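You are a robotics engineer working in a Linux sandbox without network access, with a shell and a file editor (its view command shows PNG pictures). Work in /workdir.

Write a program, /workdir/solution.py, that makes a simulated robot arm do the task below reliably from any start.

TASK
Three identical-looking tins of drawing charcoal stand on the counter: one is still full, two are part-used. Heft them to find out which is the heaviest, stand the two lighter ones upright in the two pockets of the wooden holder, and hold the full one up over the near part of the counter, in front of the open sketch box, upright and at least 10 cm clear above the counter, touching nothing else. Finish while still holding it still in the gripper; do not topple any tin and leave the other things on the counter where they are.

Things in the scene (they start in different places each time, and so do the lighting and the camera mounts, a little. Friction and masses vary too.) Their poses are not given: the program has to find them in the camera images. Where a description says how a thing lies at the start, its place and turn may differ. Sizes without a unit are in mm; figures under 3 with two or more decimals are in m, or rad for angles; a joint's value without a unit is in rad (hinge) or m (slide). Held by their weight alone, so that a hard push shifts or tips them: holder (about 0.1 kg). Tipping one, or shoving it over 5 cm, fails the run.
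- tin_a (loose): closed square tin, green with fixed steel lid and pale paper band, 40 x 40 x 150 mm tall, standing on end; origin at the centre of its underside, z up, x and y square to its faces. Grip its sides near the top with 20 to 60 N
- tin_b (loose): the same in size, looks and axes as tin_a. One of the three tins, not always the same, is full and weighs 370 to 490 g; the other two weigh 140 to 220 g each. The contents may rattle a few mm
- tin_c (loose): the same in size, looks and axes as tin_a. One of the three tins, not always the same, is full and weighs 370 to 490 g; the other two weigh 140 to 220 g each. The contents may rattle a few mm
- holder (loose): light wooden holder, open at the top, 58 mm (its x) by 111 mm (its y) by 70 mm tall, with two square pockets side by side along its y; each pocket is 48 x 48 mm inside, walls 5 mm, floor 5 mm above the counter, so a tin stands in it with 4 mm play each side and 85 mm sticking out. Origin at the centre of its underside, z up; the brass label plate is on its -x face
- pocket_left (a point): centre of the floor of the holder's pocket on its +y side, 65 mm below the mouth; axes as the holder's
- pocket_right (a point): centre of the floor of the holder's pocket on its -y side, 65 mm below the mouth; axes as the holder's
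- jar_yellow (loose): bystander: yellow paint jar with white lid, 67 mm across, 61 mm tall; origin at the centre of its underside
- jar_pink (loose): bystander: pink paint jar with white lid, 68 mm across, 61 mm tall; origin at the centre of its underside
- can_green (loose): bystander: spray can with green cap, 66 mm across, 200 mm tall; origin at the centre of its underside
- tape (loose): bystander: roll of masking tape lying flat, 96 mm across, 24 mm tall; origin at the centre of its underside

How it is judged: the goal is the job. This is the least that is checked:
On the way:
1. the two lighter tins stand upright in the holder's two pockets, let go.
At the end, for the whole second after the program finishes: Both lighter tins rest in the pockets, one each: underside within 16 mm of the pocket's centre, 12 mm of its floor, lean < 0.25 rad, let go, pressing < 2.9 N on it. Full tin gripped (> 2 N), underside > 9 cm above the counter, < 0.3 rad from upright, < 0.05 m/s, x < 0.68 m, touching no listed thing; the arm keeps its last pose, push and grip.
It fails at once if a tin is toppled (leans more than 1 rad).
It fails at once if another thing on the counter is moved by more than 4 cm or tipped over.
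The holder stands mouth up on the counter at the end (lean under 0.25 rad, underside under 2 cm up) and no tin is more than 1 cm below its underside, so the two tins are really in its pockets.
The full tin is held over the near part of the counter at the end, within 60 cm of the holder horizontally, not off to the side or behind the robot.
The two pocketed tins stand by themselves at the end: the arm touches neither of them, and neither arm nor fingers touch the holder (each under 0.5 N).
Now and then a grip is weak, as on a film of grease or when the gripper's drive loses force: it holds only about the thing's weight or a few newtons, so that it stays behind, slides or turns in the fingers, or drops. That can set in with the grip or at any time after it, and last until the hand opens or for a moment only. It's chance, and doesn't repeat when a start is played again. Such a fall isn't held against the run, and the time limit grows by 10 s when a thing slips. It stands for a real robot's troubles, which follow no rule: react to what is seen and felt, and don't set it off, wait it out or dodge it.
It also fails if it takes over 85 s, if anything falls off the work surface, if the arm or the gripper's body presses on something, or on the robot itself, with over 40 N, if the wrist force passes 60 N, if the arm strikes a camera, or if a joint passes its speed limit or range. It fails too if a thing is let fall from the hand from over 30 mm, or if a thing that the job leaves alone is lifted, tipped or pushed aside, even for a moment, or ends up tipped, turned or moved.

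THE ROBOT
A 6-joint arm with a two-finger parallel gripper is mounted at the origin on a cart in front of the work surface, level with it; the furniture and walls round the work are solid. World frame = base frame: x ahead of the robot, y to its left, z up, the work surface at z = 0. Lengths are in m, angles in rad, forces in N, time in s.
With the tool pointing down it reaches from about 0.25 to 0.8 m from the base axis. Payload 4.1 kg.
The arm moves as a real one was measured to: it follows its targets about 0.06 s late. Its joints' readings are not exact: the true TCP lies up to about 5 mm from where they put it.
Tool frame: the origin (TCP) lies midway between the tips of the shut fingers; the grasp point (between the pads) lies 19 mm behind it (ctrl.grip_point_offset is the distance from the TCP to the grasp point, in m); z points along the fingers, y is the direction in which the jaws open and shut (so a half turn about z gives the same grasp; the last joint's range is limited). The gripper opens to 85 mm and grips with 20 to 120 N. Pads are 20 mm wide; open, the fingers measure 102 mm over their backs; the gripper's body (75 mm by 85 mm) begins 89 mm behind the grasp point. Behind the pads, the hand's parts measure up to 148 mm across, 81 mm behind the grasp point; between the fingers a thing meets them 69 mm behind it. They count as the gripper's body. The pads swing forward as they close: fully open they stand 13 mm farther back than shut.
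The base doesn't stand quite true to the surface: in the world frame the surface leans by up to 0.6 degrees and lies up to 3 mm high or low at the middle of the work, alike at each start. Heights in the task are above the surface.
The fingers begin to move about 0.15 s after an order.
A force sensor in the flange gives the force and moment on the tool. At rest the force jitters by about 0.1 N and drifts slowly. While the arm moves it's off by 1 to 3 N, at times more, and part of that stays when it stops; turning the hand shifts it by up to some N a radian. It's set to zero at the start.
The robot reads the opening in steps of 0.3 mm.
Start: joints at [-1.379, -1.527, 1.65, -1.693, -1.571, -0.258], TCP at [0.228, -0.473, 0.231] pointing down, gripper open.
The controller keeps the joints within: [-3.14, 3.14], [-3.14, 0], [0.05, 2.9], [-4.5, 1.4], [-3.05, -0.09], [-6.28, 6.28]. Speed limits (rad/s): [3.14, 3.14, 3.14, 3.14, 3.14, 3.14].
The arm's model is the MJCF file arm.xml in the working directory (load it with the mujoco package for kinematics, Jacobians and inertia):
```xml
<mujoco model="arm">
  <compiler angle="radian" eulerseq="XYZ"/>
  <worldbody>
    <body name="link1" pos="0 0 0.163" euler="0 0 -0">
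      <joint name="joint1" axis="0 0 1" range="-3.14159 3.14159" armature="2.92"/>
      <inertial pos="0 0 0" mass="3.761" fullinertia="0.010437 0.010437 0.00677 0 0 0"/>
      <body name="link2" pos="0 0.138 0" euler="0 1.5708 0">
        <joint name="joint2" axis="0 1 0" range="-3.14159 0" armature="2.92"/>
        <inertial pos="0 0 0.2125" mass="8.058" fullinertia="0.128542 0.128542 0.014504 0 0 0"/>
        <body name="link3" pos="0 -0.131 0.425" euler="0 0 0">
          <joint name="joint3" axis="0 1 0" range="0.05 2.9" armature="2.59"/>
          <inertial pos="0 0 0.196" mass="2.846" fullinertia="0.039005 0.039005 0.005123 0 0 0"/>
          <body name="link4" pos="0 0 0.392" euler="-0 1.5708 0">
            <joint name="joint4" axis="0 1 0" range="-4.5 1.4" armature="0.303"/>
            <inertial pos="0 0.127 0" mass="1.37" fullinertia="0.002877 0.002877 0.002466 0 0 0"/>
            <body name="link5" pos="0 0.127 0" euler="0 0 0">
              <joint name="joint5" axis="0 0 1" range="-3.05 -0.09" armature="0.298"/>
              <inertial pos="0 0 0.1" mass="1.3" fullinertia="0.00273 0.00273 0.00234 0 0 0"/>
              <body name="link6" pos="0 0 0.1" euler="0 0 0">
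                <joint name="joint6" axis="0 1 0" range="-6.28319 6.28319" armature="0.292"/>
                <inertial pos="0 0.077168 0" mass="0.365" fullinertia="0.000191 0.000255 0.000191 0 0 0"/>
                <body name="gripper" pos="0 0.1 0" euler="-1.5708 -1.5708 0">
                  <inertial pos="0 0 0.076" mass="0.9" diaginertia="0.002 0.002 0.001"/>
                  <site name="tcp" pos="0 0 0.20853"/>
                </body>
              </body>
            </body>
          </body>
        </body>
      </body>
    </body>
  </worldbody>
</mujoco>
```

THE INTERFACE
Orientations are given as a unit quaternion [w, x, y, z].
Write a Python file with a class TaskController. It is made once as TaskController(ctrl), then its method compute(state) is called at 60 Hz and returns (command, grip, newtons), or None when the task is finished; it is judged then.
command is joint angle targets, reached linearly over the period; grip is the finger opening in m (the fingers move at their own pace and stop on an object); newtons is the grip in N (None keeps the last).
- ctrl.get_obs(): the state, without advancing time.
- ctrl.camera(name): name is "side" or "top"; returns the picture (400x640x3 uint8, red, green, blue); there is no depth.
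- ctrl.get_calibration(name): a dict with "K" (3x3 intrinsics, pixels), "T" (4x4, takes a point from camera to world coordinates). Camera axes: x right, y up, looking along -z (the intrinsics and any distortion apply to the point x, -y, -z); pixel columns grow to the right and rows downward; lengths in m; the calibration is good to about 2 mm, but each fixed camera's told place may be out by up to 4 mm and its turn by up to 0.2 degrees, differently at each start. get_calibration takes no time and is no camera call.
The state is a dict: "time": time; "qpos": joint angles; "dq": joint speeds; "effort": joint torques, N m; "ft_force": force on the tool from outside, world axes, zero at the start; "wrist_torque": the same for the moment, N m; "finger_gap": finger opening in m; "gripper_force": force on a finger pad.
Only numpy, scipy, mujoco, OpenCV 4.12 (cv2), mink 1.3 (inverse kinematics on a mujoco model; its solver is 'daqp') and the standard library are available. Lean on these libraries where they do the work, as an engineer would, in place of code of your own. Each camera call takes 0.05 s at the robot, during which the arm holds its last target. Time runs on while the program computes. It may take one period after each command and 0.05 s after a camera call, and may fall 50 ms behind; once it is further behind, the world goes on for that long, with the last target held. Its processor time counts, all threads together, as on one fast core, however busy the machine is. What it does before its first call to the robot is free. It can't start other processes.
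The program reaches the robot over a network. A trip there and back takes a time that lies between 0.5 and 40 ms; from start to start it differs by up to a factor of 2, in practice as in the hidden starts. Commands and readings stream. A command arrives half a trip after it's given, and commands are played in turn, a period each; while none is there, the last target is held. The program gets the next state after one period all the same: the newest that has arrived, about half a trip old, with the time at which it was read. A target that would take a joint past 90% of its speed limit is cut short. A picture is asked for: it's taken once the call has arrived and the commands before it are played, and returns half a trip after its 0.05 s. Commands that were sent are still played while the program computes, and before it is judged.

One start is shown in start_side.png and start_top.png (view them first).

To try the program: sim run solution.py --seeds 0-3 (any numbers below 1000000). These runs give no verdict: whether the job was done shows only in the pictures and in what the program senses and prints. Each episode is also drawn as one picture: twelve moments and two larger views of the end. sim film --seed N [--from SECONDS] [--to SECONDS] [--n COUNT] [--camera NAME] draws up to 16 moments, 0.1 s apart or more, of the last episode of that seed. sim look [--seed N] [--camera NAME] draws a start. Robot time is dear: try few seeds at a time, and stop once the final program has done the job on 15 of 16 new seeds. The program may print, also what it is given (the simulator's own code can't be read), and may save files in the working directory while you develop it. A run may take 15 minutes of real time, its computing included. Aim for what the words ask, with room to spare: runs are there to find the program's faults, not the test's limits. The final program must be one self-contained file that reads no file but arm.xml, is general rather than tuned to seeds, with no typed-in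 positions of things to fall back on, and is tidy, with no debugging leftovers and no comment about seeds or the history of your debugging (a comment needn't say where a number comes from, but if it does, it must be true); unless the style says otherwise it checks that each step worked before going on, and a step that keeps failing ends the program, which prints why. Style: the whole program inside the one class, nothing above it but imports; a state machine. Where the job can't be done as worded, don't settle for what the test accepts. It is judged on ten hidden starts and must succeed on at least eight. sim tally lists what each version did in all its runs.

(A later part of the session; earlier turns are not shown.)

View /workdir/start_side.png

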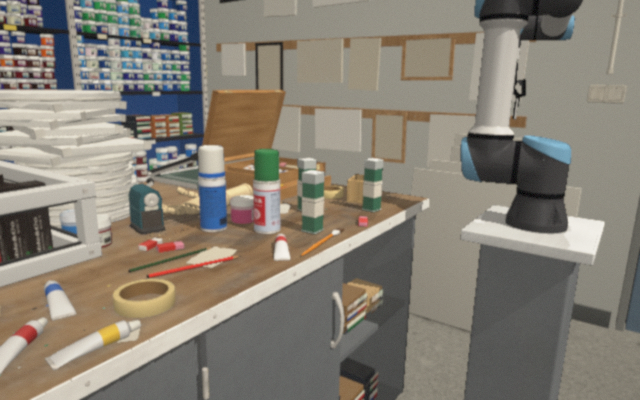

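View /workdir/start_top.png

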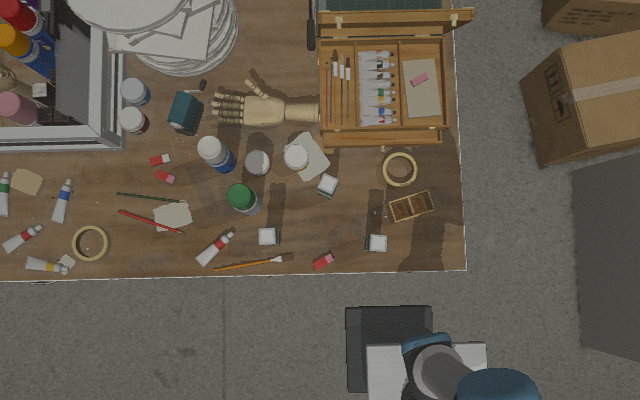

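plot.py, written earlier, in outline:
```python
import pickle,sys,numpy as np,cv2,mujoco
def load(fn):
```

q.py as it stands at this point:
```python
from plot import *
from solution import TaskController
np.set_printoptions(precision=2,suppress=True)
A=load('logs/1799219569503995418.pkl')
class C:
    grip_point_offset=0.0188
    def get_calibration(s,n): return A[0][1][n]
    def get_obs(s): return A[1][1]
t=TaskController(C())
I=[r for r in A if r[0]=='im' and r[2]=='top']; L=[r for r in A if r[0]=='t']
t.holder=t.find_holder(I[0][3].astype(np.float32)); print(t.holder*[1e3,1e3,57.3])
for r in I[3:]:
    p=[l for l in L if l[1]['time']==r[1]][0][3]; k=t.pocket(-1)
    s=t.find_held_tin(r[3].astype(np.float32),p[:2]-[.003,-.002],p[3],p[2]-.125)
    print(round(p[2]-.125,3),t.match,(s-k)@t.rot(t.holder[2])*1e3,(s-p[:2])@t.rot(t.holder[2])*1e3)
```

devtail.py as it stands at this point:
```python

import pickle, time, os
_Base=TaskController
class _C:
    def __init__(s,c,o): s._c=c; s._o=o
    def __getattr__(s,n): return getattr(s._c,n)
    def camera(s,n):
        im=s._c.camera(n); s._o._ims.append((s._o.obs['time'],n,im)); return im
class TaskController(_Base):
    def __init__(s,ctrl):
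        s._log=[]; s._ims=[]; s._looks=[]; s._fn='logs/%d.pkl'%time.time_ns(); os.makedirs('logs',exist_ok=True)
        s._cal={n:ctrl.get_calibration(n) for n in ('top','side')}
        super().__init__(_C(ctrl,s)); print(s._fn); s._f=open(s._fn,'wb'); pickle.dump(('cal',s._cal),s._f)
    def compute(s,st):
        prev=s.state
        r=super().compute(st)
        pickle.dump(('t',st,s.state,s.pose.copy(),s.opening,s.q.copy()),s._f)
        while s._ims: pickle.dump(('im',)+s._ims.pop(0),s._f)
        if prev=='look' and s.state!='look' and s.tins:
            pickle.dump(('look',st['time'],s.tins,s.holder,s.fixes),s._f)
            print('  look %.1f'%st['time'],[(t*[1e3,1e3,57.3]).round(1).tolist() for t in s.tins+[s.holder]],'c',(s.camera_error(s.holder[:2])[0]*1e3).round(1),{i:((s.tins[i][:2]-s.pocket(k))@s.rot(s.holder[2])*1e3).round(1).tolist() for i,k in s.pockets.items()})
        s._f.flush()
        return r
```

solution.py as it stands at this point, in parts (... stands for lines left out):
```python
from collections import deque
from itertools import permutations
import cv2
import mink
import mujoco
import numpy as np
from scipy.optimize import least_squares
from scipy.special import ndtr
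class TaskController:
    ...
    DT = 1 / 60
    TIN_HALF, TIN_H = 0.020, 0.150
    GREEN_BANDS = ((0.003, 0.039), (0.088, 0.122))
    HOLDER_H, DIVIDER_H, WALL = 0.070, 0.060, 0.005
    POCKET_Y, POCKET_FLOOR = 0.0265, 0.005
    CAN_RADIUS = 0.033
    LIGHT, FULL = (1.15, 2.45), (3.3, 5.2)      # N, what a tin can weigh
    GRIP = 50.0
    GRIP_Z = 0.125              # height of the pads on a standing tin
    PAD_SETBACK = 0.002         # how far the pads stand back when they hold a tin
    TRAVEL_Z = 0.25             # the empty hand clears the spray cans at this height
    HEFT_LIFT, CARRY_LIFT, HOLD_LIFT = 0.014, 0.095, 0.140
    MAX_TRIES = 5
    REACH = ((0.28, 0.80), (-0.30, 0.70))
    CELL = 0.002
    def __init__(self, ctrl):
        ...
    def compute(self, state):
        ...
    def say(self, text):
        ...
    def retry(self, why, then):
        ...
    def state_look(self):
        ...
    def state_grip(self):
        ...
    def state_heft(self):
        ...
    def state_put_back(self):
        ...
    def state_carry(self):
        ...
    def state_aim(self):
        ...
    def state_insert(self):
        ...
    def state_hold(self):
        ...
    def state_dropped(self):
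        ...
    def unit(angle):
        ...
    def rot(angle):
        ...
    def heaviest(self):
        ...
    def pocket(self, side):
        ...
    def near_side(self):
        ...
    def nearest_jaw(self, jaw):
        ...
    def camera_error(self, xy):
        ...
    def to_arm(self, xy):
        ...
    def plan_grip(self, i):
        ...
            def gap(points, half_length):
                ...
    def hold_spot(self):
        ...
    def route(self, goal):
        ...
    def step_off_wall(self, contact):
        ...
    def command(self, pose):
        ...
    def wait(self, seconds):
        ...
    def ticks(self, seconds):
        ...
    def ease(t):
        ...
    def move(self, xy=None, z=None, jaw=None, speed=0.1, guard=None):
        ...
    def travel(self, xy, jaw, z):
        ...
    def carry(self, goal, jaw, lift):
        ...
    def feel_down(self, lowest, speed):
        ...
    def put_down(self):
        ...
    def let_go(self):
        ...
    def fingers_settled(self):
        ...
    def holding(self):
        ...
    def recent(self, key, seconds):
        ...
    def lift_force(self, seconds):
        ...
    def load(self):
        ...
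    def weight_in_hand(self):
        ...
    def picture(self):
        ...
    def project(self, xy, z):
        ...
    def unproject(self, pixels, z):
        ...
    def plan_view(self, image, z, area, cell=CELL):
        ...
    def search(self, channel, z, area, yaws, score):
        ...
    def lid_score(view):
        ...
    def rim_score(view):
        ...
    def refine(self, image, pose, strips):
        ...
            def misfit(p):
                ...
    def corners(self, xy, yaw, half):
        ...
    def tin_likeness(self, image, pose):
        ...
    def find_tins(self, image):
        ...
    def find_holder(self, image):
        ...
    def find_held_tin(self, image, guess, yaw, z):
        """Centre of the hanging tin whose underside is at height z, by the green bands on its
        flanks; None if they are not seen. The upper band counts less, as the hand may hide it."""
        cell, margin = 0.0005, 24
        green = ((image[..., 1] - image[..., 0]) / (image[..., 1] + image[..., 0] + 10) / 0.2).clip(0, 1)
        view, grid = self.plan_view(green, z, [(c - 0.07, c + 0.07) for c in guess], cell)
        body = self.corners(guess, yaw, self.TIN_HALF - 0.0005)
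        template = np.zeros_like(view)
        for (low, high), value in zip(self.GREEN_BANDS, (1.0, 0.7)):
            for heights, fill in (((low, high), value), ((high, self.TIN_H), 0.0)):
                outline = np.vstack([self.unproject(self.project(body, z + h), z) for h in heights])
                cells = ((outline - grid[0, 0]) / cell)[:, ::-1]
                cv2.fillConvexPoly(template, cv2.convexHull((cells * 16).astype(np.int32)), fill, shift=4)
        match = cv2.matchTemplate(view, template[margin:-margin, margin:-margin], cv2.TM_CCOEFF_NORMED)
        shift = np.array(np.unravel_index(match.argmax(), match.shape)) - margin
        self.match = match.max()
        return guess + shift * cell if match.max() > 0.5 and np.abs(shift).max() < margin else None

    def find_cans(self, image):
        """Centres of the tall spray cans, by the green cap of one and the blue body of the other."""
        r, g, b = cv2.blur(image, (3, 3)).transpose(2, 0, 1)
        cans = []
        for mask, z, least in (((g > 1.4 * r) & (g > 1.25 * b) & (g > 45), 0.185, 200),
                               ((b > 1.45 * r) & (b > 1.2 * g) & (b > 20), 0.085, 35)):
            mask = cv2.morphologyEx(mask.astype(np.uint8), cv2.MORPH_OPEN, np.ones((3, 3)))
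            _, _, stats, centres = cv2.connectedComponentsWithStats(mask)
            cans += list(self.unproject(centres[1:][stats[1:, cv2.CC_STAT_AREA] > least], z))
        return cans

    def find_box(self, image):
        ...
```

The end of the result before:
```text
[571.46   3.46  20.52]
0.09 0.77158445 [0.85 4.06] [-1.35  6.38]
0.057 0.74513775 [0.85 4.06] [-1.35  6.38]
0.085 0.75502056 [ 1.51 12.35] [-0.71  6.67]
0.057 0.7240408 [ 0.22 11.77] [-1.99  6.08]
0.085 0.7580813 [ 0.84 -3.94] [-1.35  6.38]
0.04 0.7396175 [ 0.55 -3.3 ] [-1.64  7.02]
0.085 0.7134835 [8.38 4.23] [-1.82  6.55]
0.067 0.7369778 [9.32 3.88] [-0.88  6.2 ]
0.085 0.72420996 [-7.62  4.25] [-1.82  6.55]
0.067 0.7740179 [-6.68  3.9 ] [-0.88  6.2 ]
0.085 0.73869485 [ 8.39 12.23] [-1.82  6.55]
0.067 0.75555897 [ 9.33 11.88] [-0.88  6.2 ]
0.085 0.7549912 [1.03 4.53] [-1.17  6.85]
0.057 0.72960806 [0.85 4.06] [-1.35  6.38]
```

```bash
cd /workdir; sed -i "s/print('  look %.1f'/prev=='look' and len(s.pockets)>0 and print('  look %.1f'/" devtail.py; cat solution.py devtail.py > dev.py; time sim run dev.py --seeds 1-4
```

```text
seed 1: ran (55.5 s, 0.68 s of it while the program computed)
  peaks (forces smoothed over 0.04 s; joint_speed as a share of its limit): {'wrist_N': 13.53, 'joint_speed': 0.71}
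  printed:
    logs/1799219977832625099.pkl
    [  5.6 s] tin 0 weighs 1.62 N
    [ 13.5 s] tin 2 weighs 4.32 N
    [ 22.0 s] tin 1 weighs 1.95 N
    [ 26.1 s] aim [-0.9 -3.9] match 0.74
    [ 30.0 s] floor True -0.0028
      look 32.1 [[604.1, 116.8, 85.2], [581.2, -21.5, 20.4], [463.2, 62.0, 77.2], [571.2, 3.1, 19.9]] c [ 2.9 -1.6] {1: [1.0, -0.1]}
    [ 37.3 s] tin 0 weighs 1.61 N
    [ 39.0 s] aim [ 0.1 -1.1] match 0.70
    [ 42.7 s] floor True -0.0010
      look 44.9 [[564.5, 28.0, 19.6], [581.3, -21.6, 20.3], [463.1, 61.9, 77.2], [571.2, 3.1, 19.9]] c [ 2.9 -1.6] {0: [2.2, -0.8], 1: [1.0, -0.2]}
    [ 51.5 s] tin 2 weighs 4.30 N
    [ 54.2 s] done: holding tin 2, 4.41 N
seed 2: ran (63.34 s, 0.78 s of it while the program computed)
  peaks (forces smoothed over 0.04 s; joint_speed as a share of its limit): {'wrist_N': 13.49, 'joint_speed': 0.7}
  printed:
    logs/1799219977861949418.pkl
    [  6.2 s] tin 1 weighs 1.96 N
    [ 15.3 s] tin 0 weighs 1.77 N
    [ 24.4 s] tin 2 weighs 4.29 N
    [ 32.6 s] tin 1 weighs 1.99 N
    [ 34.7 s] aim [-0.8 -0.8] match 0.66
    [ 38.5 s] floor True -0.0013
      look 40.5 [[576.1, 193.4, 67.9], [571.1, -62.4, 71.6], [481.0, 306.4, 5.8], [578.9, -37.4, -18.5]] c [ 0.5 -0.7] {1: [0.5, 0.4]}
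    [ 45.7 s] tin 0 weighs 1.76 N
    [ 48.2 s] aim [-0.3 -2.2] match 0.62
    [ 52.0 s] floor True -0.0013
      look 54.1 [[587.3, -13.5, 71.0], [571.3, -62.0, 71.6], [481.0, 306.4, 5.8], [578.9, -37.4, -18.5]] c [ 0.5 -0.7] {0: [0.4, -1.1], 1: [0.6, 0.8]}
    [ 59.5 s] tin 2 weighs 4.28 N
    [ 62.0 s] done: holding tin 2, 4.31 N
seed 3: ran (53.88 s, 0.68 s of it while the program computed)
  peaks (forces smoothed over 0.04 s; joint_speed as a share of its limit): {'wrist_N': 20.06, 'joint_speed': 0.7}
  printed:
    logs/1799219977839171739.pkl
    [  6.1 s] tin 1 weighs 4.27 N
    [ 14.6 s] tin 0 weighs 1.95 N
    [ 22.8 s] tin 2 weighs 1.88 N
    [ 24.8 s] aim [ 1.4 -1.1] match 0.68
    [ 28.5 s] floor True -0.0013
      look 30.7 [[563.8, 166.2, 74.5], [477.4, 336.7, 9.5], [468.9, 12.1, 4.3], [465.7, 38.7, 3.5]] c [1.1 1. ] {2: [1.6, -0.3]}
    [ 35.9 s] tin 0 weighs 1.96 N
    [ 37.7 s] cannot see the tin over the pocket, going by feel
    [ 41.2 s] floor True -0.0010
      look 43.5 [[464.7, 65.1, 3.1], [477.4, 336.7, 9.5], [468.9, 12.1, 4.3], [465.7, 38.7, 3.5]] c [1.1 1. ] {0: [0.6, -0.1], 2: [1.5, -0.3]}
    [ 49.9 s] tin 1 weighs 4.29 N
    [ 52.6 s] done: holding tin 1, 4.32 N
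seed 4: ran (57.53 s, 0.72 s of it while the program computed)
  peaks (forces smoothed over 0.04 s; joint_speed as a share of its limit): {'wrist_N': 17.83, 'joint_speed': 0.71}
  printed:
    logs/1799219977866404437.pkl
    [  6.5 s] tin 0 weighs 4.01 N
    [ 16.2 s] tin 2 weighs 1.74 N
    [ 24.7 s] tin 1 weighs 1.57 N
    [ 26.6 s] cannot see the tin over the pocket, going by feel
    [ 30.2 s] floor True -0.0015
      look 32.5 [[456.0, 427.6, 75.8], [484.6, 64.1, 69.8], [584.5, 287.0, 81.7], [495.3, 86.3, -19.5]] c [ 3.9 -0.3] {1: [-2.6, 2.0]}
    [ 37.8 s] tin 2 weighs 1.73 N
    [ 39.9 s] cannot see the tin over the pocket, going by feel
    [ 41.5 s] RIM 0.0670 [ 0.00377018 -0.00133632]
    [ 42.0 s] tin 2 touched a wall of the pocket
    [ 45.1 s] floor True -0.0038
      look 47.5 [[456.0, 427.6, 75.9], [484.6, 64.1, 69.9], [504.6, 112.0, 70.0], [495.3, 86.3, -19.5]] c [ 3.9 -0.3] {1: [-2.6, 2.0], 2: [0.2, 0.8]}
    [ 53.1 s] tin 0 weighs 4.00 N
    [ 56.2 s] done: holding tin 0, 4.03 N
seed 1 drawn, picture: /workdir/pics/film_31_1.png
seed 2 drawn, picture: /workdir/pics/film_31_2.png
seed 3 drawn, picture: /workdir/pics/film_31_3.png
seed 4 drawn, picture: /workdir/pics/film_31_4.png
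4 run

real	1m36.460s
user	0m0.034s
sys	0m0.008s
```

View /workdir/pics/film_31_4.png

```bash
cd /workdir; cat > aims.py <<'E'
from plot import *
import glob
from solution import TaskController
ims=[]
for fn in sorted(glob.glob('logs/*.pkl'))[int(sys.argv[1]):]:
    A=load(fn); L=[r for r in A if r[0]=='t']
    class C:
        grip_point_offset=0.0188
        def get_calibration(s,n): return A[0][1][n]
        def get_obs(s): return L[0][1]
    t=TaskController(C())
    for k,r in enumerate(A):
        if r[0]=='im' and r[2]=='top' and A[k-1][0]=='t' and A[k-1][2] in('aim','insert'):
            p=A[k-1][3]; u=t.project(p[:2],0.1).astype(int)
            ims.append(cv2.resize(r[3][u[1]-28:u[1]+28,u[0]-32:u[0]+32],None,fx=7,fy=7,interpolation=cv2.INTER_NEAREST))
while len(ims)%4: ims.append(ims[0]*0)
cv2.imwrite('pics/z.png',(np.vstack([np.hstack(ims[i:i+4]) for i in range(0,len(ims),4)])[...,::-1]*1.6).clip(0,255).astype(np.uint8))
E
python aims.py -4
```

View /workdir/pics/z.png

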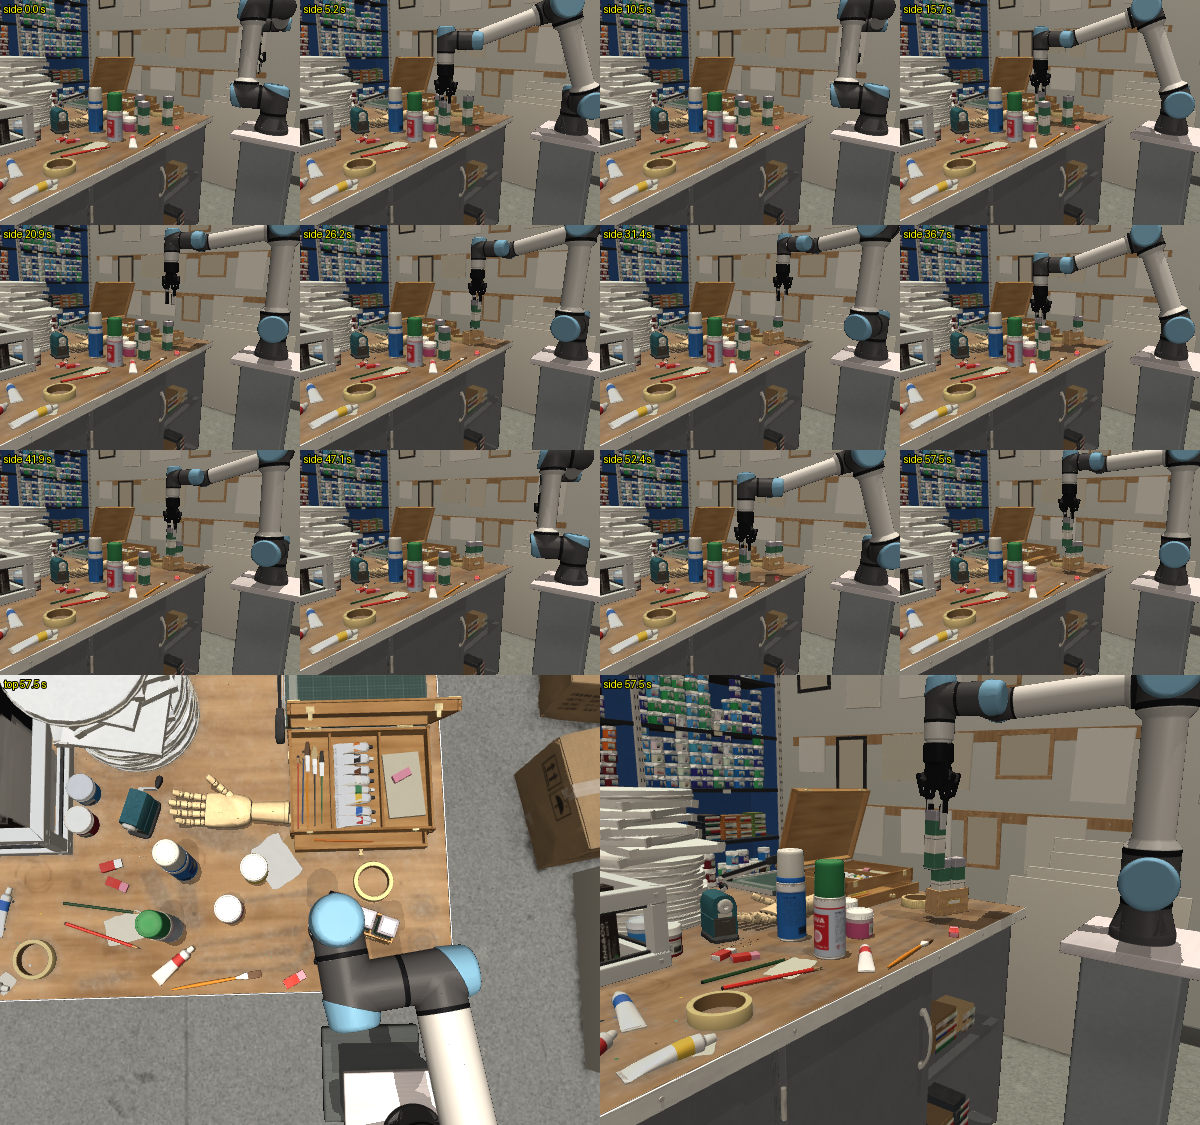

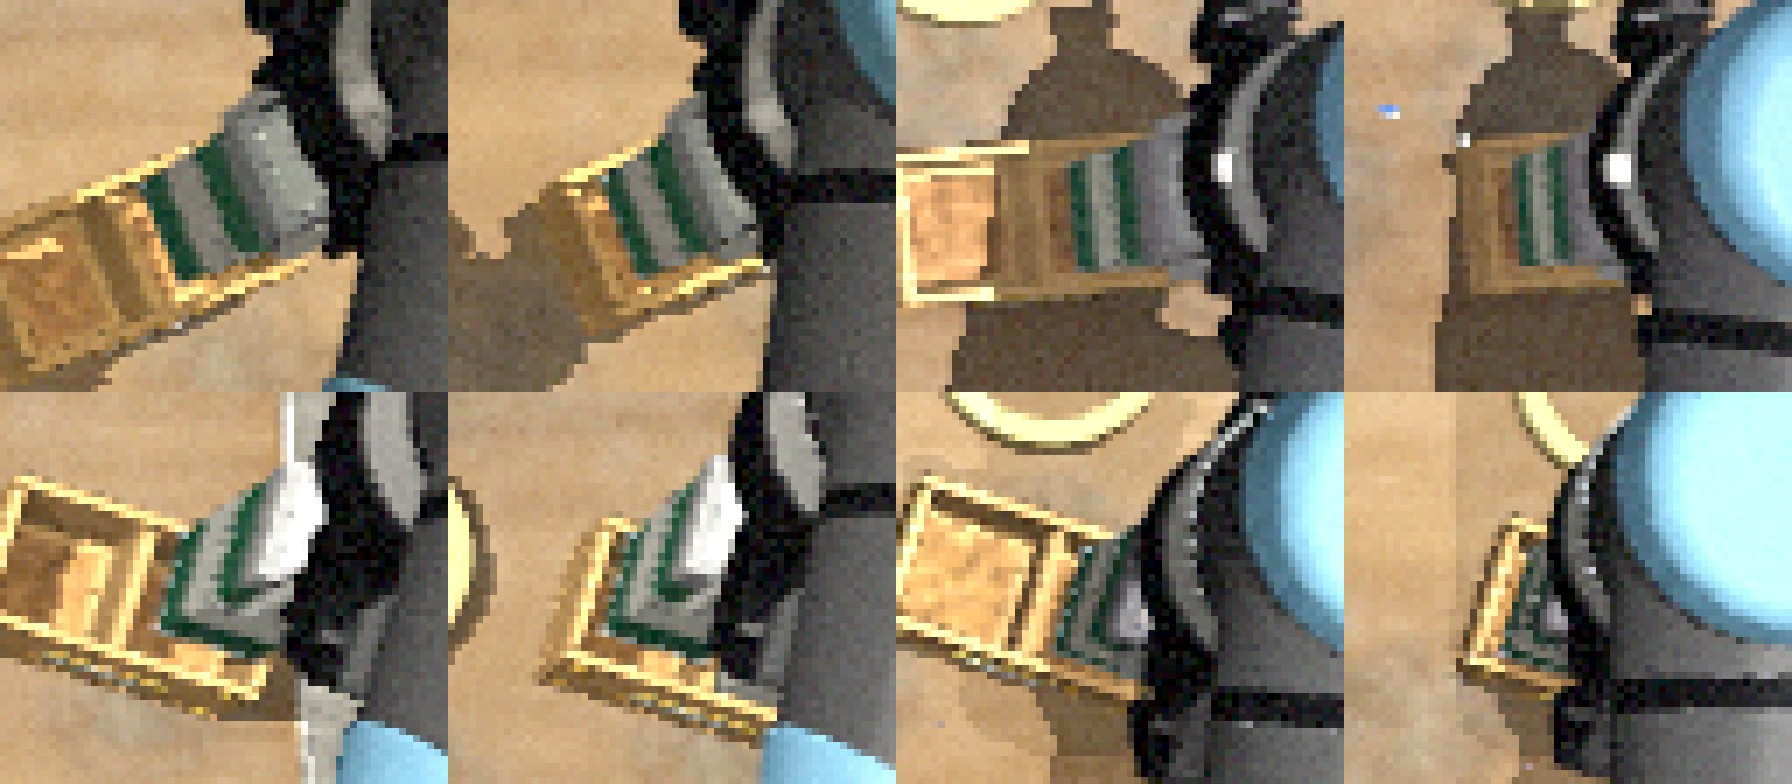

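```bash
cd /workdir; python - <<'E'
s=open('solution.py').read()
a=s.index('        cell, margin = 0.0005, 24'); b=s.index('    def find_cans')
s=s[:a]+'''        cell, reach, border = 0.0005, 24, 12
        r, g, b = image.transpose(2, 0, 1)
        green = ((g - np.maximum(r, 0.9 * b + 0.1 * r)) / (g + r + 30) / 0.2).clip(0, 1)
        view, grid = self.plan_view(green, z, [(c - 0.09, c + 0.09) for c in guess], cell)
        body = self.corners(guess, yaw, self.TIN_HALF - 0.0005)
        template = np.zeros_like(view)
        for (low, high), value in zip(self.GREEN_BANDS, (1.0, 0.7)):
            for heights, fill in (((low, high), value), ((high, self.TIN_H), 0.0)):
                outline = np.vstack([self.unproject(self.project(body, z + h), z) for h in heights])
                cells = ((outline - grid[0, 0]) / cell)[:, ::-1]
                cv2.fillConvexPoly(template, cv2.convexHull((cells * 16).astype(np.int32)), fill, shift=4)
        x, y, w, h = cv2.boundingRect((template > 0).astype(np.uint8))
        template = cv2.GaussianBlur(template, (0, 0), 0.0012 / cell)
        template, view = (a[y - pad:y + h + pad, x - pad:x + w + pad]
                          for a, pad in ((template, border), (view, border + reach)))
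        match = cv2.matchTemplate(view, template, cv2.TM_CCOEFF_NORMED)
        shift = np.array(np.unravel_index(match.argmax(), match.shape)) - reach
        self.match = match.max()
        return guess + shift * cell if match.max() > 0.45 and np.abs(shift).max() < reach else None

'''+s[b:]
open('solution.py','w').write(s)
E
cat > aimt.py <<'E'
from plot import *
import glob
from solution import TaskController
np.set_printoptions(precision=1,suppress=True)
for fn in sorted(glob.glob('logs/*.pkl'))[int(sys.argv[1]):]:
    A=load(fn); L=[r for r in A if r[0]=='t']
    class C:
        grip_point_offset=0.0188
        def get_calibration(s,n): return A[0][1][n]
        def get_obs(s): return L[0][1]
    t=TaskController(C())
    print(fn,'min gf while held',min([r[1]['gripper_force'] for r in L if r[2] in('carry','hold','aim')]))
    for k,r in enumerate(A):
        if r[0]=='look': t.holder=r[3]
        if r[0]=='im' and r[2]=='top' and A[k-1][0]=='t' and A[k-1][2] in('aim','insert'):
            p=A[k-2][3]; pk=min((t.pocket(s) for s in(-1,1)),key=lambda q:np.linalg.norm(q-p[:2]))
            s=t.find_held_tin(r[3].astype(np.float32),pk,p[3],p[2]-.125)
            j=next((j for j in range(k,len(A)) if A[j][0]=='look'),None)
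            if s is None or j is None: print('none',t.match); continue
            rel=[a[3] for a in A[k:j] if a[0]=='t' and a[2]=='insert'][-1]
            fin=min(A[j][2],key=lambda q:np.linalg.norm(q[:2]-pk))
            print('%.2f'%t.match,'off',(s-pk)@t.rot(t.holder[2])*1e3,'final - predicted',(fin[:2]-(s+rel[:2]-p[:2]))@t.rot(t.holder[2])*1e3)
E
python aimt.py -4; python q.py
```

```text
logs/1799219977832625099.pkl min gf while held 50.00417411327362
0.88 off [0.9 3.9] final - predicted [ 0.4 -0.4]
0.86 off [1.  1.2] final - predicted [ 1.1 -0.9]
logs/1799219977839171739.pkl min gf while held 50.37937045097351
0.86 off [-1.4  1.1] final - predicted [ 1.2 -0.3]
0.87 off [-1.   0.6] final - predicted [ 1.6 -0.7]
logs/1799219977861949418.pkl min gf while held 51.753415167331696
0.82 off [0.8 0.8] final - predicted [0.6 0.5]
0.78 off [0.3 2.2] final - predicted [ 0.4 -1.1]
logs/1799219977866404437.pkl min gf while held 23.785560429096222
0.61 off [-3.7  1.4] final - predicted [0.9 0.4]
0.54 off [-4.1  1.2] final - predicted [ 0.3 -0.3]
[571.46   3.46  20.52]
0.09 0.8853608 [0.38 4.24] [-1.82  6.55]
0.057 0.88515186 [0.85 4.06] [-1.35  6.38]
0.085 0.90137875 [ 1.51 12.35] [-0.71  6.67]
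0.057 0.87838644 [ 0.39 12.24] [-1.82  6.55]
0.085 0.89043105 [ 0.37 -3.76] [-1.82  6.55]
0.04 0.87661374 [ 0.55 -3.3 ] [-1.64  7.02]
0.085 0.8579917 [8.38 4.23] [-1.82  6.55]
0.067 0.87542397 [9.32 3.88] [-0.88  6.2 ]
0.085 0.88877475 [-7.62  4.25] [-1.82  6.55]
0.067 0.8899545 [-7.32  3.6 ] [-1.53  5.91]
0.085 0.88850397 [ 8.39 12.23] [-1.82  6.55]
0.067 0.90533906 [ 9.33 11.88] [-0.88  6.2 ]
0.085 0.896061 [0.38 4.24] [-1.82  6.55]
0.057 0.8687147 [0.85 4.06] [-1.35  6.38]
```

```bash
cd /workdir; cat > gf.py <<'E'
from plot import *
import glob
for fn in sorted(glob.glob('logs/*.pkl'))[int(sys.argv[1]):]:
    L=[r for r in load(fn) if r[0]=='t']; o=[]
    for i,r in enumerate(L):
        if i>45 and all(l[4]==0 for l in L[i-40:i+1:5]) and r[1]['gripper_force']<42:
            if o and r[1]['time']-o[-1][1]<0.1: o[-1][1]=r[1]['time']; o[-1][2]=min(o[-1][2],r[1]['gripper_force'])
            else: o.append([r[1]['time'],r[1]['time'],r[1]['gripper_force'],r[2]])
    print(fn,['%.2f-%.2f %.1f %s'%tuple(a) for a in o])
E
python gf.py 0; python plot.py logs/1799219977866404437.pkl 35 57
```

View /workdir/pics/p.png

```text
logs/1799219232836271365.pkl []
logs/1799219232869507673.pkl []
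logs/1799219569503995418.pkl []
logs/1799219977832625099.pkl []
logs/1799219977839171739.pkl []
logs/1799219977861949418.pkl []
logs/1799219977866404437.pkl ['38.48-45.08 23.3 carry']
```

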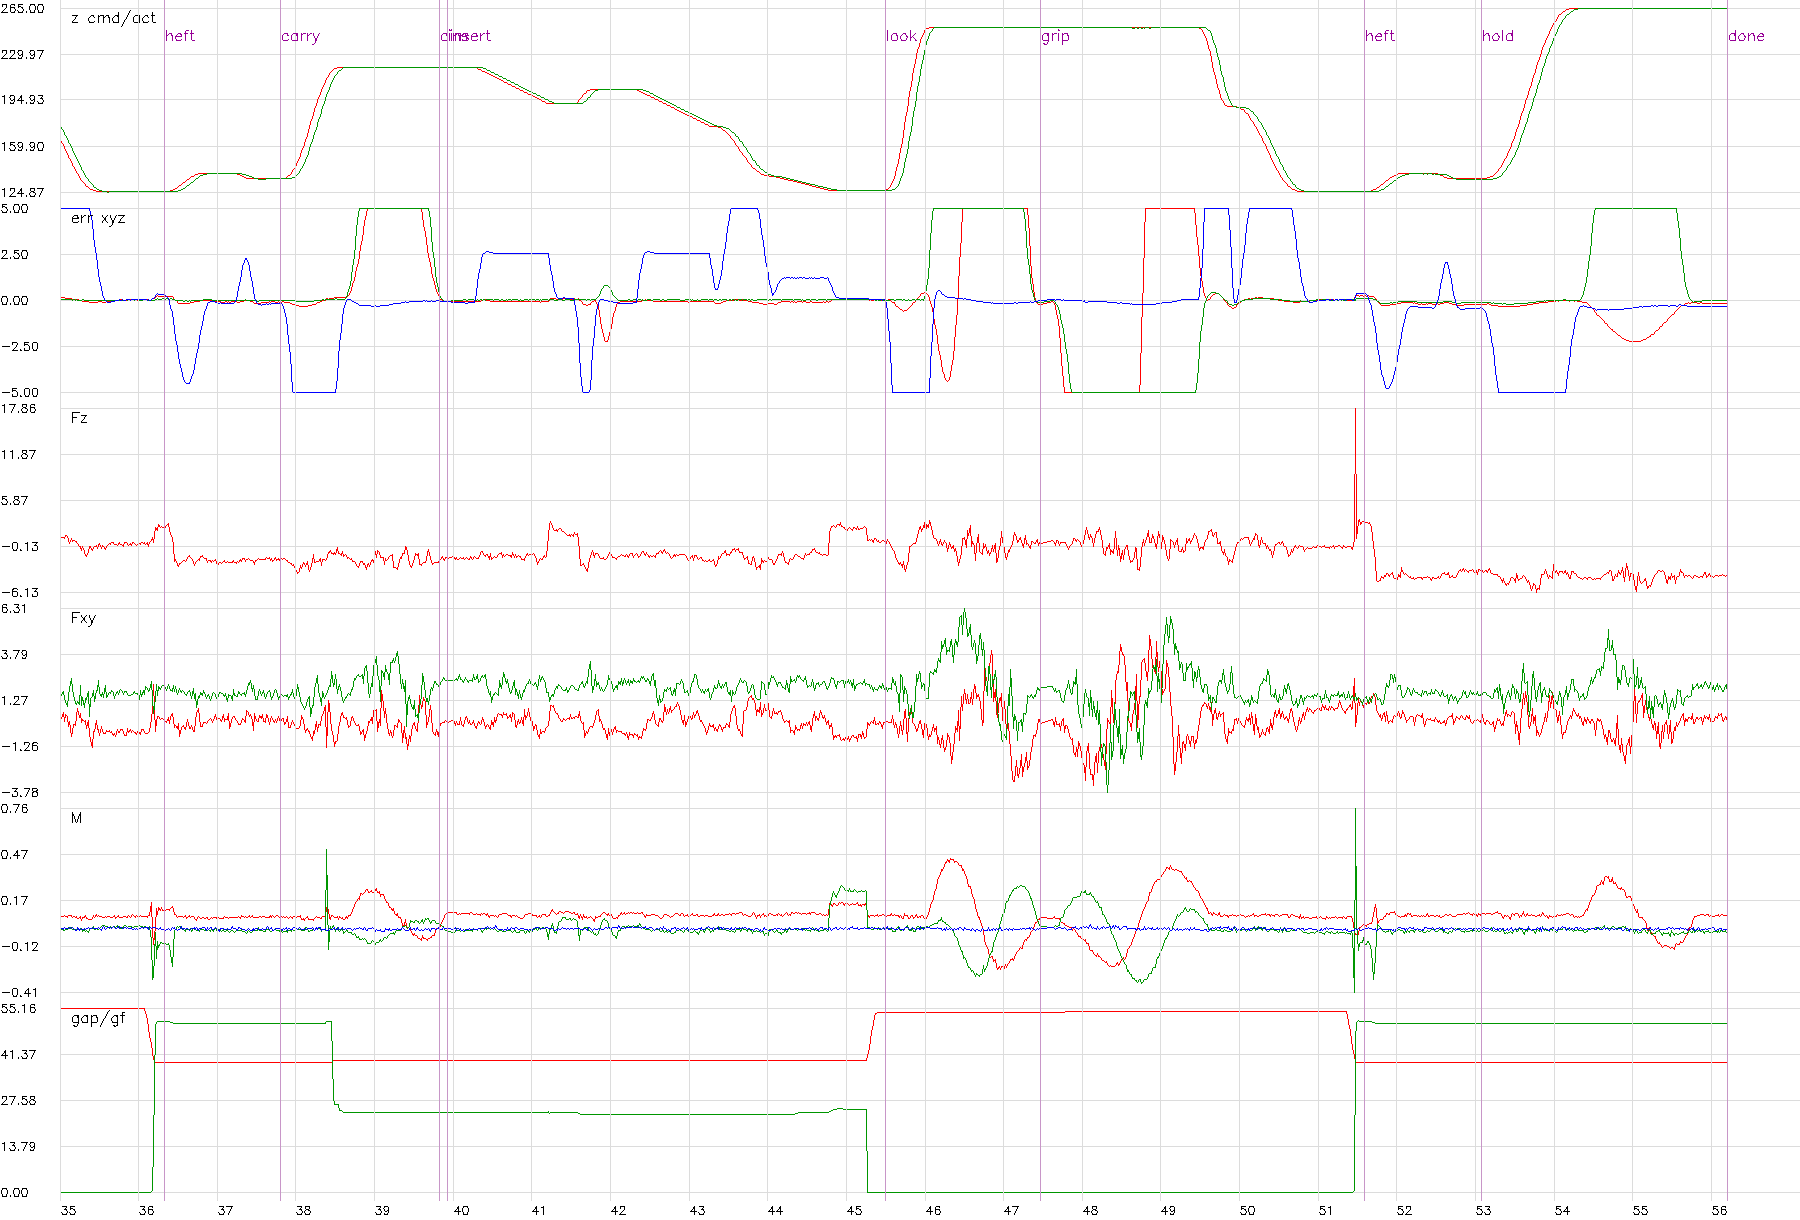

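```bash
cd /workdir; cat solution.py devtail.py > dev.py; sim run dev.py --seeds 5-10,18,19 | grep -v "drawn\|printed"; python gf.py -8
```

```text
seed 5: ran (64.87 s, 0.75 s of it while the program computed)
  peaks (forces smoothed over 0.04 s; joint_speed as a share of its limit): {'wrist_N': 15.21, 'joint_speed': 0.7}
    logs/1799220134154342212.pkl
    [  6.3 s] tin 2 weighs 1.58 N
    [ 15.6 s] tin 0 weighs 1.64 N
    [ 24.7 s] tin 1 weighs 4.41 N
    [ 33.2 s] tin 2 weighs 1.61 N
    [ 35.6 s] aim [ 1.2 -1.3] match 0.76
    [ 39.4 s] floor True -0.0015
      look 41.4 [[534.9, 250.7, 70.3], [460.4, 364.9, 15.1], [559.0, -42.7, 79.7], [562.9, -16.5, -10.2]] c [ 2.  -0.2] {2: [0.7, 0.1]}
    [ 46.8 s] tin 0 weighs 1.65 N
    [ 49.2 s] aim [ 2.1 -0.6] match 0.74
    [ 53.0 s] floor True -0.0018
      look 55.2 [[568.2, 8.1, 78.9], [460.4, 364.9, 15.0], [558.9, -42.6, 79.8], [562.9, -16.5, -10.2]] c [ 2.  -0.2] {0: [0.8, -1.4], 2: [0.7, 0.1]}
    [ 60.7 s] tin 1 weighs 4.42 N
    [ 63.5 s] done: holding tin 1, 4.47 N
seed 6: ran (55.38 s, 0.66 s of it while the program computed)
  peaks (forces smoothed over 0.04 s; joint_speed as a share of its limit): {'wrist_N': 12.95, 'joint_speed': 0.7}
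    logs/1799220134138921843.pkl
    [  6.0 s] tin 2 weighs 1.96 N
    [ 14.6 s] tin 0 weighs 4.61 N
    [ 22.9 s] tin 1 weighs 1.49 N
    [ 25.4 s] aim [-0.9 -0.6] match 0.81
    [ 29.2 s] floor True -0.0015
      look 31.3 [[584.9, 222.1, 7.3], [555.7, -37.0, 84.8], [454.3, 315.0, 17.6], [557.7, -10.4, -5.3]] c [2.3 0.8] {1: [0.5, -0.2]}
    [ 37.4 s] tin 2 weighs 1.97 N
    [ 40.3 s] aim [-0.4 -1. ] match 0.78
    [ 44.1 s] floor True -0.0018
      look 46.3 [[584.9, 222.1, 7.3], [555.7, -37.1, 84.8], [560.6, 15.7, 85.0], [557.7, -10.4, -5.3]] c [2.3 0.8] {1: [0.5, -0.3], 2: [0.5, -0.3]}
    [ 51.5 s] tin 0 weighs 4.59 N
    [ 54.1 s] done: holding tin 0, 4.65 N
seed 7: ran (57.58 s, 0.77 s of it while the program computed)
  peaks (forces smoothed over 0.04 s; joint_speed as a share of its limit): {'wrist_N': 11.09, 'joint_speed': 0.71}
    logs/1799220134069666747.pkl
    [  6.0 s] tin 1 weighs 4.34 N
    [ 14.8 s] tin 0 weighs 1.83 N
    [ 24.7 s] tin 2 weighs 1.99 N
    [ 27.8 s] aim [-0.1 -2.1] match 0.75
    [ 31.6 s] floor True -0.0018
      look 33.6 [[502.3, 409.6, 83.4], [471.6, 233.7, 8.7], [569.7, -67.6, 77.1], [574.8, -41.3, -12.7]] c [1.8 0.3] {2: [0.8, -0.3]}
    [ 39.2 s] tin 0 weighs 1.85 N
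    [ 42.8 s] aim [-0.3 -3.1] match 0.74
    [ 46.6 s] floor True -0.0023
      look 48.8 [[581.5, -15.7, 76.7], [471.6, 233.7, 8.7], [569.7, -67.6, 77.1], [574.8, -41.3, -12.7]] c [1.8 0.3] {0: [0.9, -0.0], 2: [0.8, -0.3]}
    [ 54.1 s] tin 1 weighs 4.34 N
    [ 56.3 s] done: holding tin 1, 4.38 N
seed 8: ran (57.93 s, 0.74 s of it while the program computed)
  peaks (forces smoothed over 0.04 s; joint_speed as a share of its limit): {'wrist_N': 37.34, 'joint_speed': 0.73}
    logs/1799220134152400462.pkl
    [  5.9 s] tin 2 weighs 2.06 N
    [ 14.5 s] tin 1 weighs 3.99 N
    [ 24.0 s] tin 0 weighs 1.67 N
    [ 28.3 s] aim [ 0.4 -2.7] match 0.89
    [ 32.1 s] floor True -0.0025
      look 34.2 [[511.7, -32.5, 12.8], [539.0, 248.8, 78.5], [456.8, 222.8, 18.5], [504.9, -6.9, 12.9]] c [1.9 0.1] {0: [0.8, 0.0]}
    [ 40.5 s] tin 2 weighs 2.07 N
    [ 42.9 s] aim [ 1.4 -2.9] match 0.86
    [ 46.7 s] floor True -0.0013
      look 48.9 [[511.7, -32.5, 12.8], [539.0, 248.8, 78.6], [499.4, 18.3, 12.7], [504.9, -6.9, 12.9]] c [1.9 0.1] {0: [0.8, 0.0], 2: [0.2, -0.7]}
    [ 54.3 s] tin 1 weighs 3.98 N
    [ 56.6 s] done: holding tin 1, 4.06 N
seed 9: ran (67.85 s, 0.79 s of it while the program computed)
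  peaks (forces smoothed over 0.04 s; joint_speed as a share of its limit): {'wrist_N': 31.52, 'joint_speed': 0.71}
    logs/1799220212796377354.pkl
    [  6.7 s] tin 1 weighs 1.92 N
    [ 16.2 s] tin 2 weighs 1.50 N
    [ 25.0 s] tin 0 weighs 4.61 N
    [ 33.8 s] tin 2 weighs 1.49 N
    [ 36.8 s] aim [-1.4 -1.7] match 0.81
    [ 40.6 s] floor True -0.0018
      look 42.7 [[478.3, 460.0, 12.7], [481.0, 287.4, 45.5], [518.7, -1.1, 12.4], [511.9, 24.5, 12.6]] c [-1.6  0. ] {2: [1.0, -0.1]}
    [ 48.1 s] tin 1 weighs 1.93 N
    [ 50.5 s] aim [-0.5 -2.4] match 0.80
    [ 54.3 s] floor True -0.0018
      look 56.6 [[478.3, 460.0, 12.6], [507.0, 49.3, 12.2], [518.7, -1.2, 12.4], [511.9, 24.5, 12.6]] c [-1.6  0. ] {1: [0.7, -1.3], 2: [1.0, -0.1]}
    [ 63.2 s] tin 0 weighs 4.59 N
    [ 66.5 s] done: holding tin 0, 4.60 N
seed 10: ran (58.27 s, 0.68 s of it while the program computed)
  peaks (forces smoothed over 0.04 s; joint_speed as a share of its limit): {'wrist_N': 49.93, 'joint_speed': 0.7}
    logs/1799220216350771992.pkl
    [  5.9 s] tin 2 weighs 1.67 N
    [ 14.6 s] tin 1 weighs 3.99 N
    [ 24.3 s] tin 0 weighs 1.70 N
    [ 29.0 s] aim [ 2.7 -3.9] match 0.83
    [ 32.9 s] floor True -0.0028
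      look 35.0 [[593.3, -60.9, 73.4], [511.2, 342.4, 15.2], [453.6, 214.9, 22.2], [599.8, -35.6, -16.6]] c [ 0.7 -0.7] {0: [1.1, 0.3]}
    [ 40.3 s] tin 2 weighs 1.68 N
    [ 42.9 s] aim [ 1.9 -1. ] match 0.79
    [ 46.7 s] floor True -0.0018
      look 48.9 [[593.3, -61.0, 73.2], [511.1, 342.4, 15.2], [607.9, -11.3, 72.0], [599.8, -35.6, -16.6]] c [ 0.7 -0.7] {0: [1.0, 0.3], 2: [0.8, -0.9]}
    [ 54.3 s] tin 1 weighs 3.99 N
    [ 56.9 s] done: holding tin 1, 4.02 N
seed 18: ran (56.74 s, 0.68 s of it while the program computed)
  peaks (forces smoothed over 0.04 s; joint_speed as a share of its limit): {'wrist_N': 17.07, 'joint_speed': 0.7}
    logs/1799220218161268725.pkl
    [  5.9 s] tin 2 weighs 4.10 N
    [ 15.3 s] tin 0 weighs 1.70 N
    [ 24.2 s] tin 1 weighs 1.87 N
    [ 27.4 s] aim [ 1.3 -3.8] match 0.76
    [ 31.2 s] floor True -0.0018
      look 33.4 [[531.4, 277.1, 18.9], [430.5, 4.1, 71.1], [458.8, 204.3, 10.2], [437.9, 28.7, -19.4]] c [ 1.4 -2.3] {1: [1.2, 0.8]}
    [ 39.2 s] tin 0 weighs 1.70 N
    [ 42.0 s] aim [ 0.9 -3.9] match 0.72
    [ 45.8 s] floor True -0.0015
      look 48.1 [[447.6, 53.7, 70.0], [430.5, 4.1, 71.1], [458.8, 204.3, 10.2], [437.9, 28.7, -19.4]] c [ 1.4 -2.3] {0: [0.9, 0.3], 1: [1.2, 0.8]}
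    [ 53.3 s] tin 2 weighs 4.12 N
    [ 55.4 s] done: holding tin 2, 4.19 N
seed 19: ran (73.22 s, 0.88 s of it while the program computed)
  peaks (forces smoothed over 0.04 s; joint_speed as a share of its limit): {'wrist_N': 15.11, 'joint_speed': 0.68}
    logs/1799220228151266399.pkl
    [  5.9 s] tin 0 weighs 1.75 N
    [ 14.5 s] tin 2 weighs 1.77 N
    [ 23.3 s] tin 1 weighs 4.08 N
    [ 31.9 s] tin 0 weighs 1.74 N
    [ 34.1 s] aim [-0.2 -8.1] match 0.69
    [ 38.0 s] floor True -0.0018
      look 40.0 [[519.5, -42.8, 69.4], [535.7, 384.8, 15.7], [465.3, 370.4, 6.8], [526.4, -17.0, -20.1]] c [0.5 1. ] {0: [2.4, -0.1]}
    [ 45.6 s] tin 2 weighs 1.78 N
    [ 48.8 s] aim [ 2.8 -3.2] match 0.68
    [ 52.6 s] floor True -0.0023
      look 54.8 [[519.4, -42.8, 69.4], [535.7, 384.8, 15.7], [536.2, 7.2, 69.8], [526.4, -17.0, -20.1]] c [0.5 1. ] {0: [2.4, -0.1], 2: [0.9, -0.4]}
    [ 60.3 s] tin 1 weighs -0.36 N
    [ 61.1 s] tin 1 slipped while being lifted
      look 63.5 [[519.5, -42.8, 69.4], [535.8, 385.1, 15.6], [536.2, 7.2, 69.7], [526.4, -17.0, -20.1]] c [0.5 1. ] {0: [2.4, -0.1], 2: [0.9, -0.4]}
    [ 69.0 s] tin 1 weighs 4.08 N
    [ 71.9 s] done: holding tin 1, 4.11 N
8 run
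logs/1799220134069666747.pkl []
logs/1799220134138921843.pkl []
logs/1799220134152400462.pkl ['4.84-4.92 16.5 heft']
logs/1799220134154342212.pkl []
logs/1799220212796377354.pkl ['5.41-5.47 5.2 heft', '64.32-64.33 18.8 hold']
logs/1799220216350771992.pkl ['14.17-14.18 17.8 heft']
logs/1799220218161268725.pkl []
logs/1799220228151266399.pkl ['59.06-60.71 21.6 heft']
```

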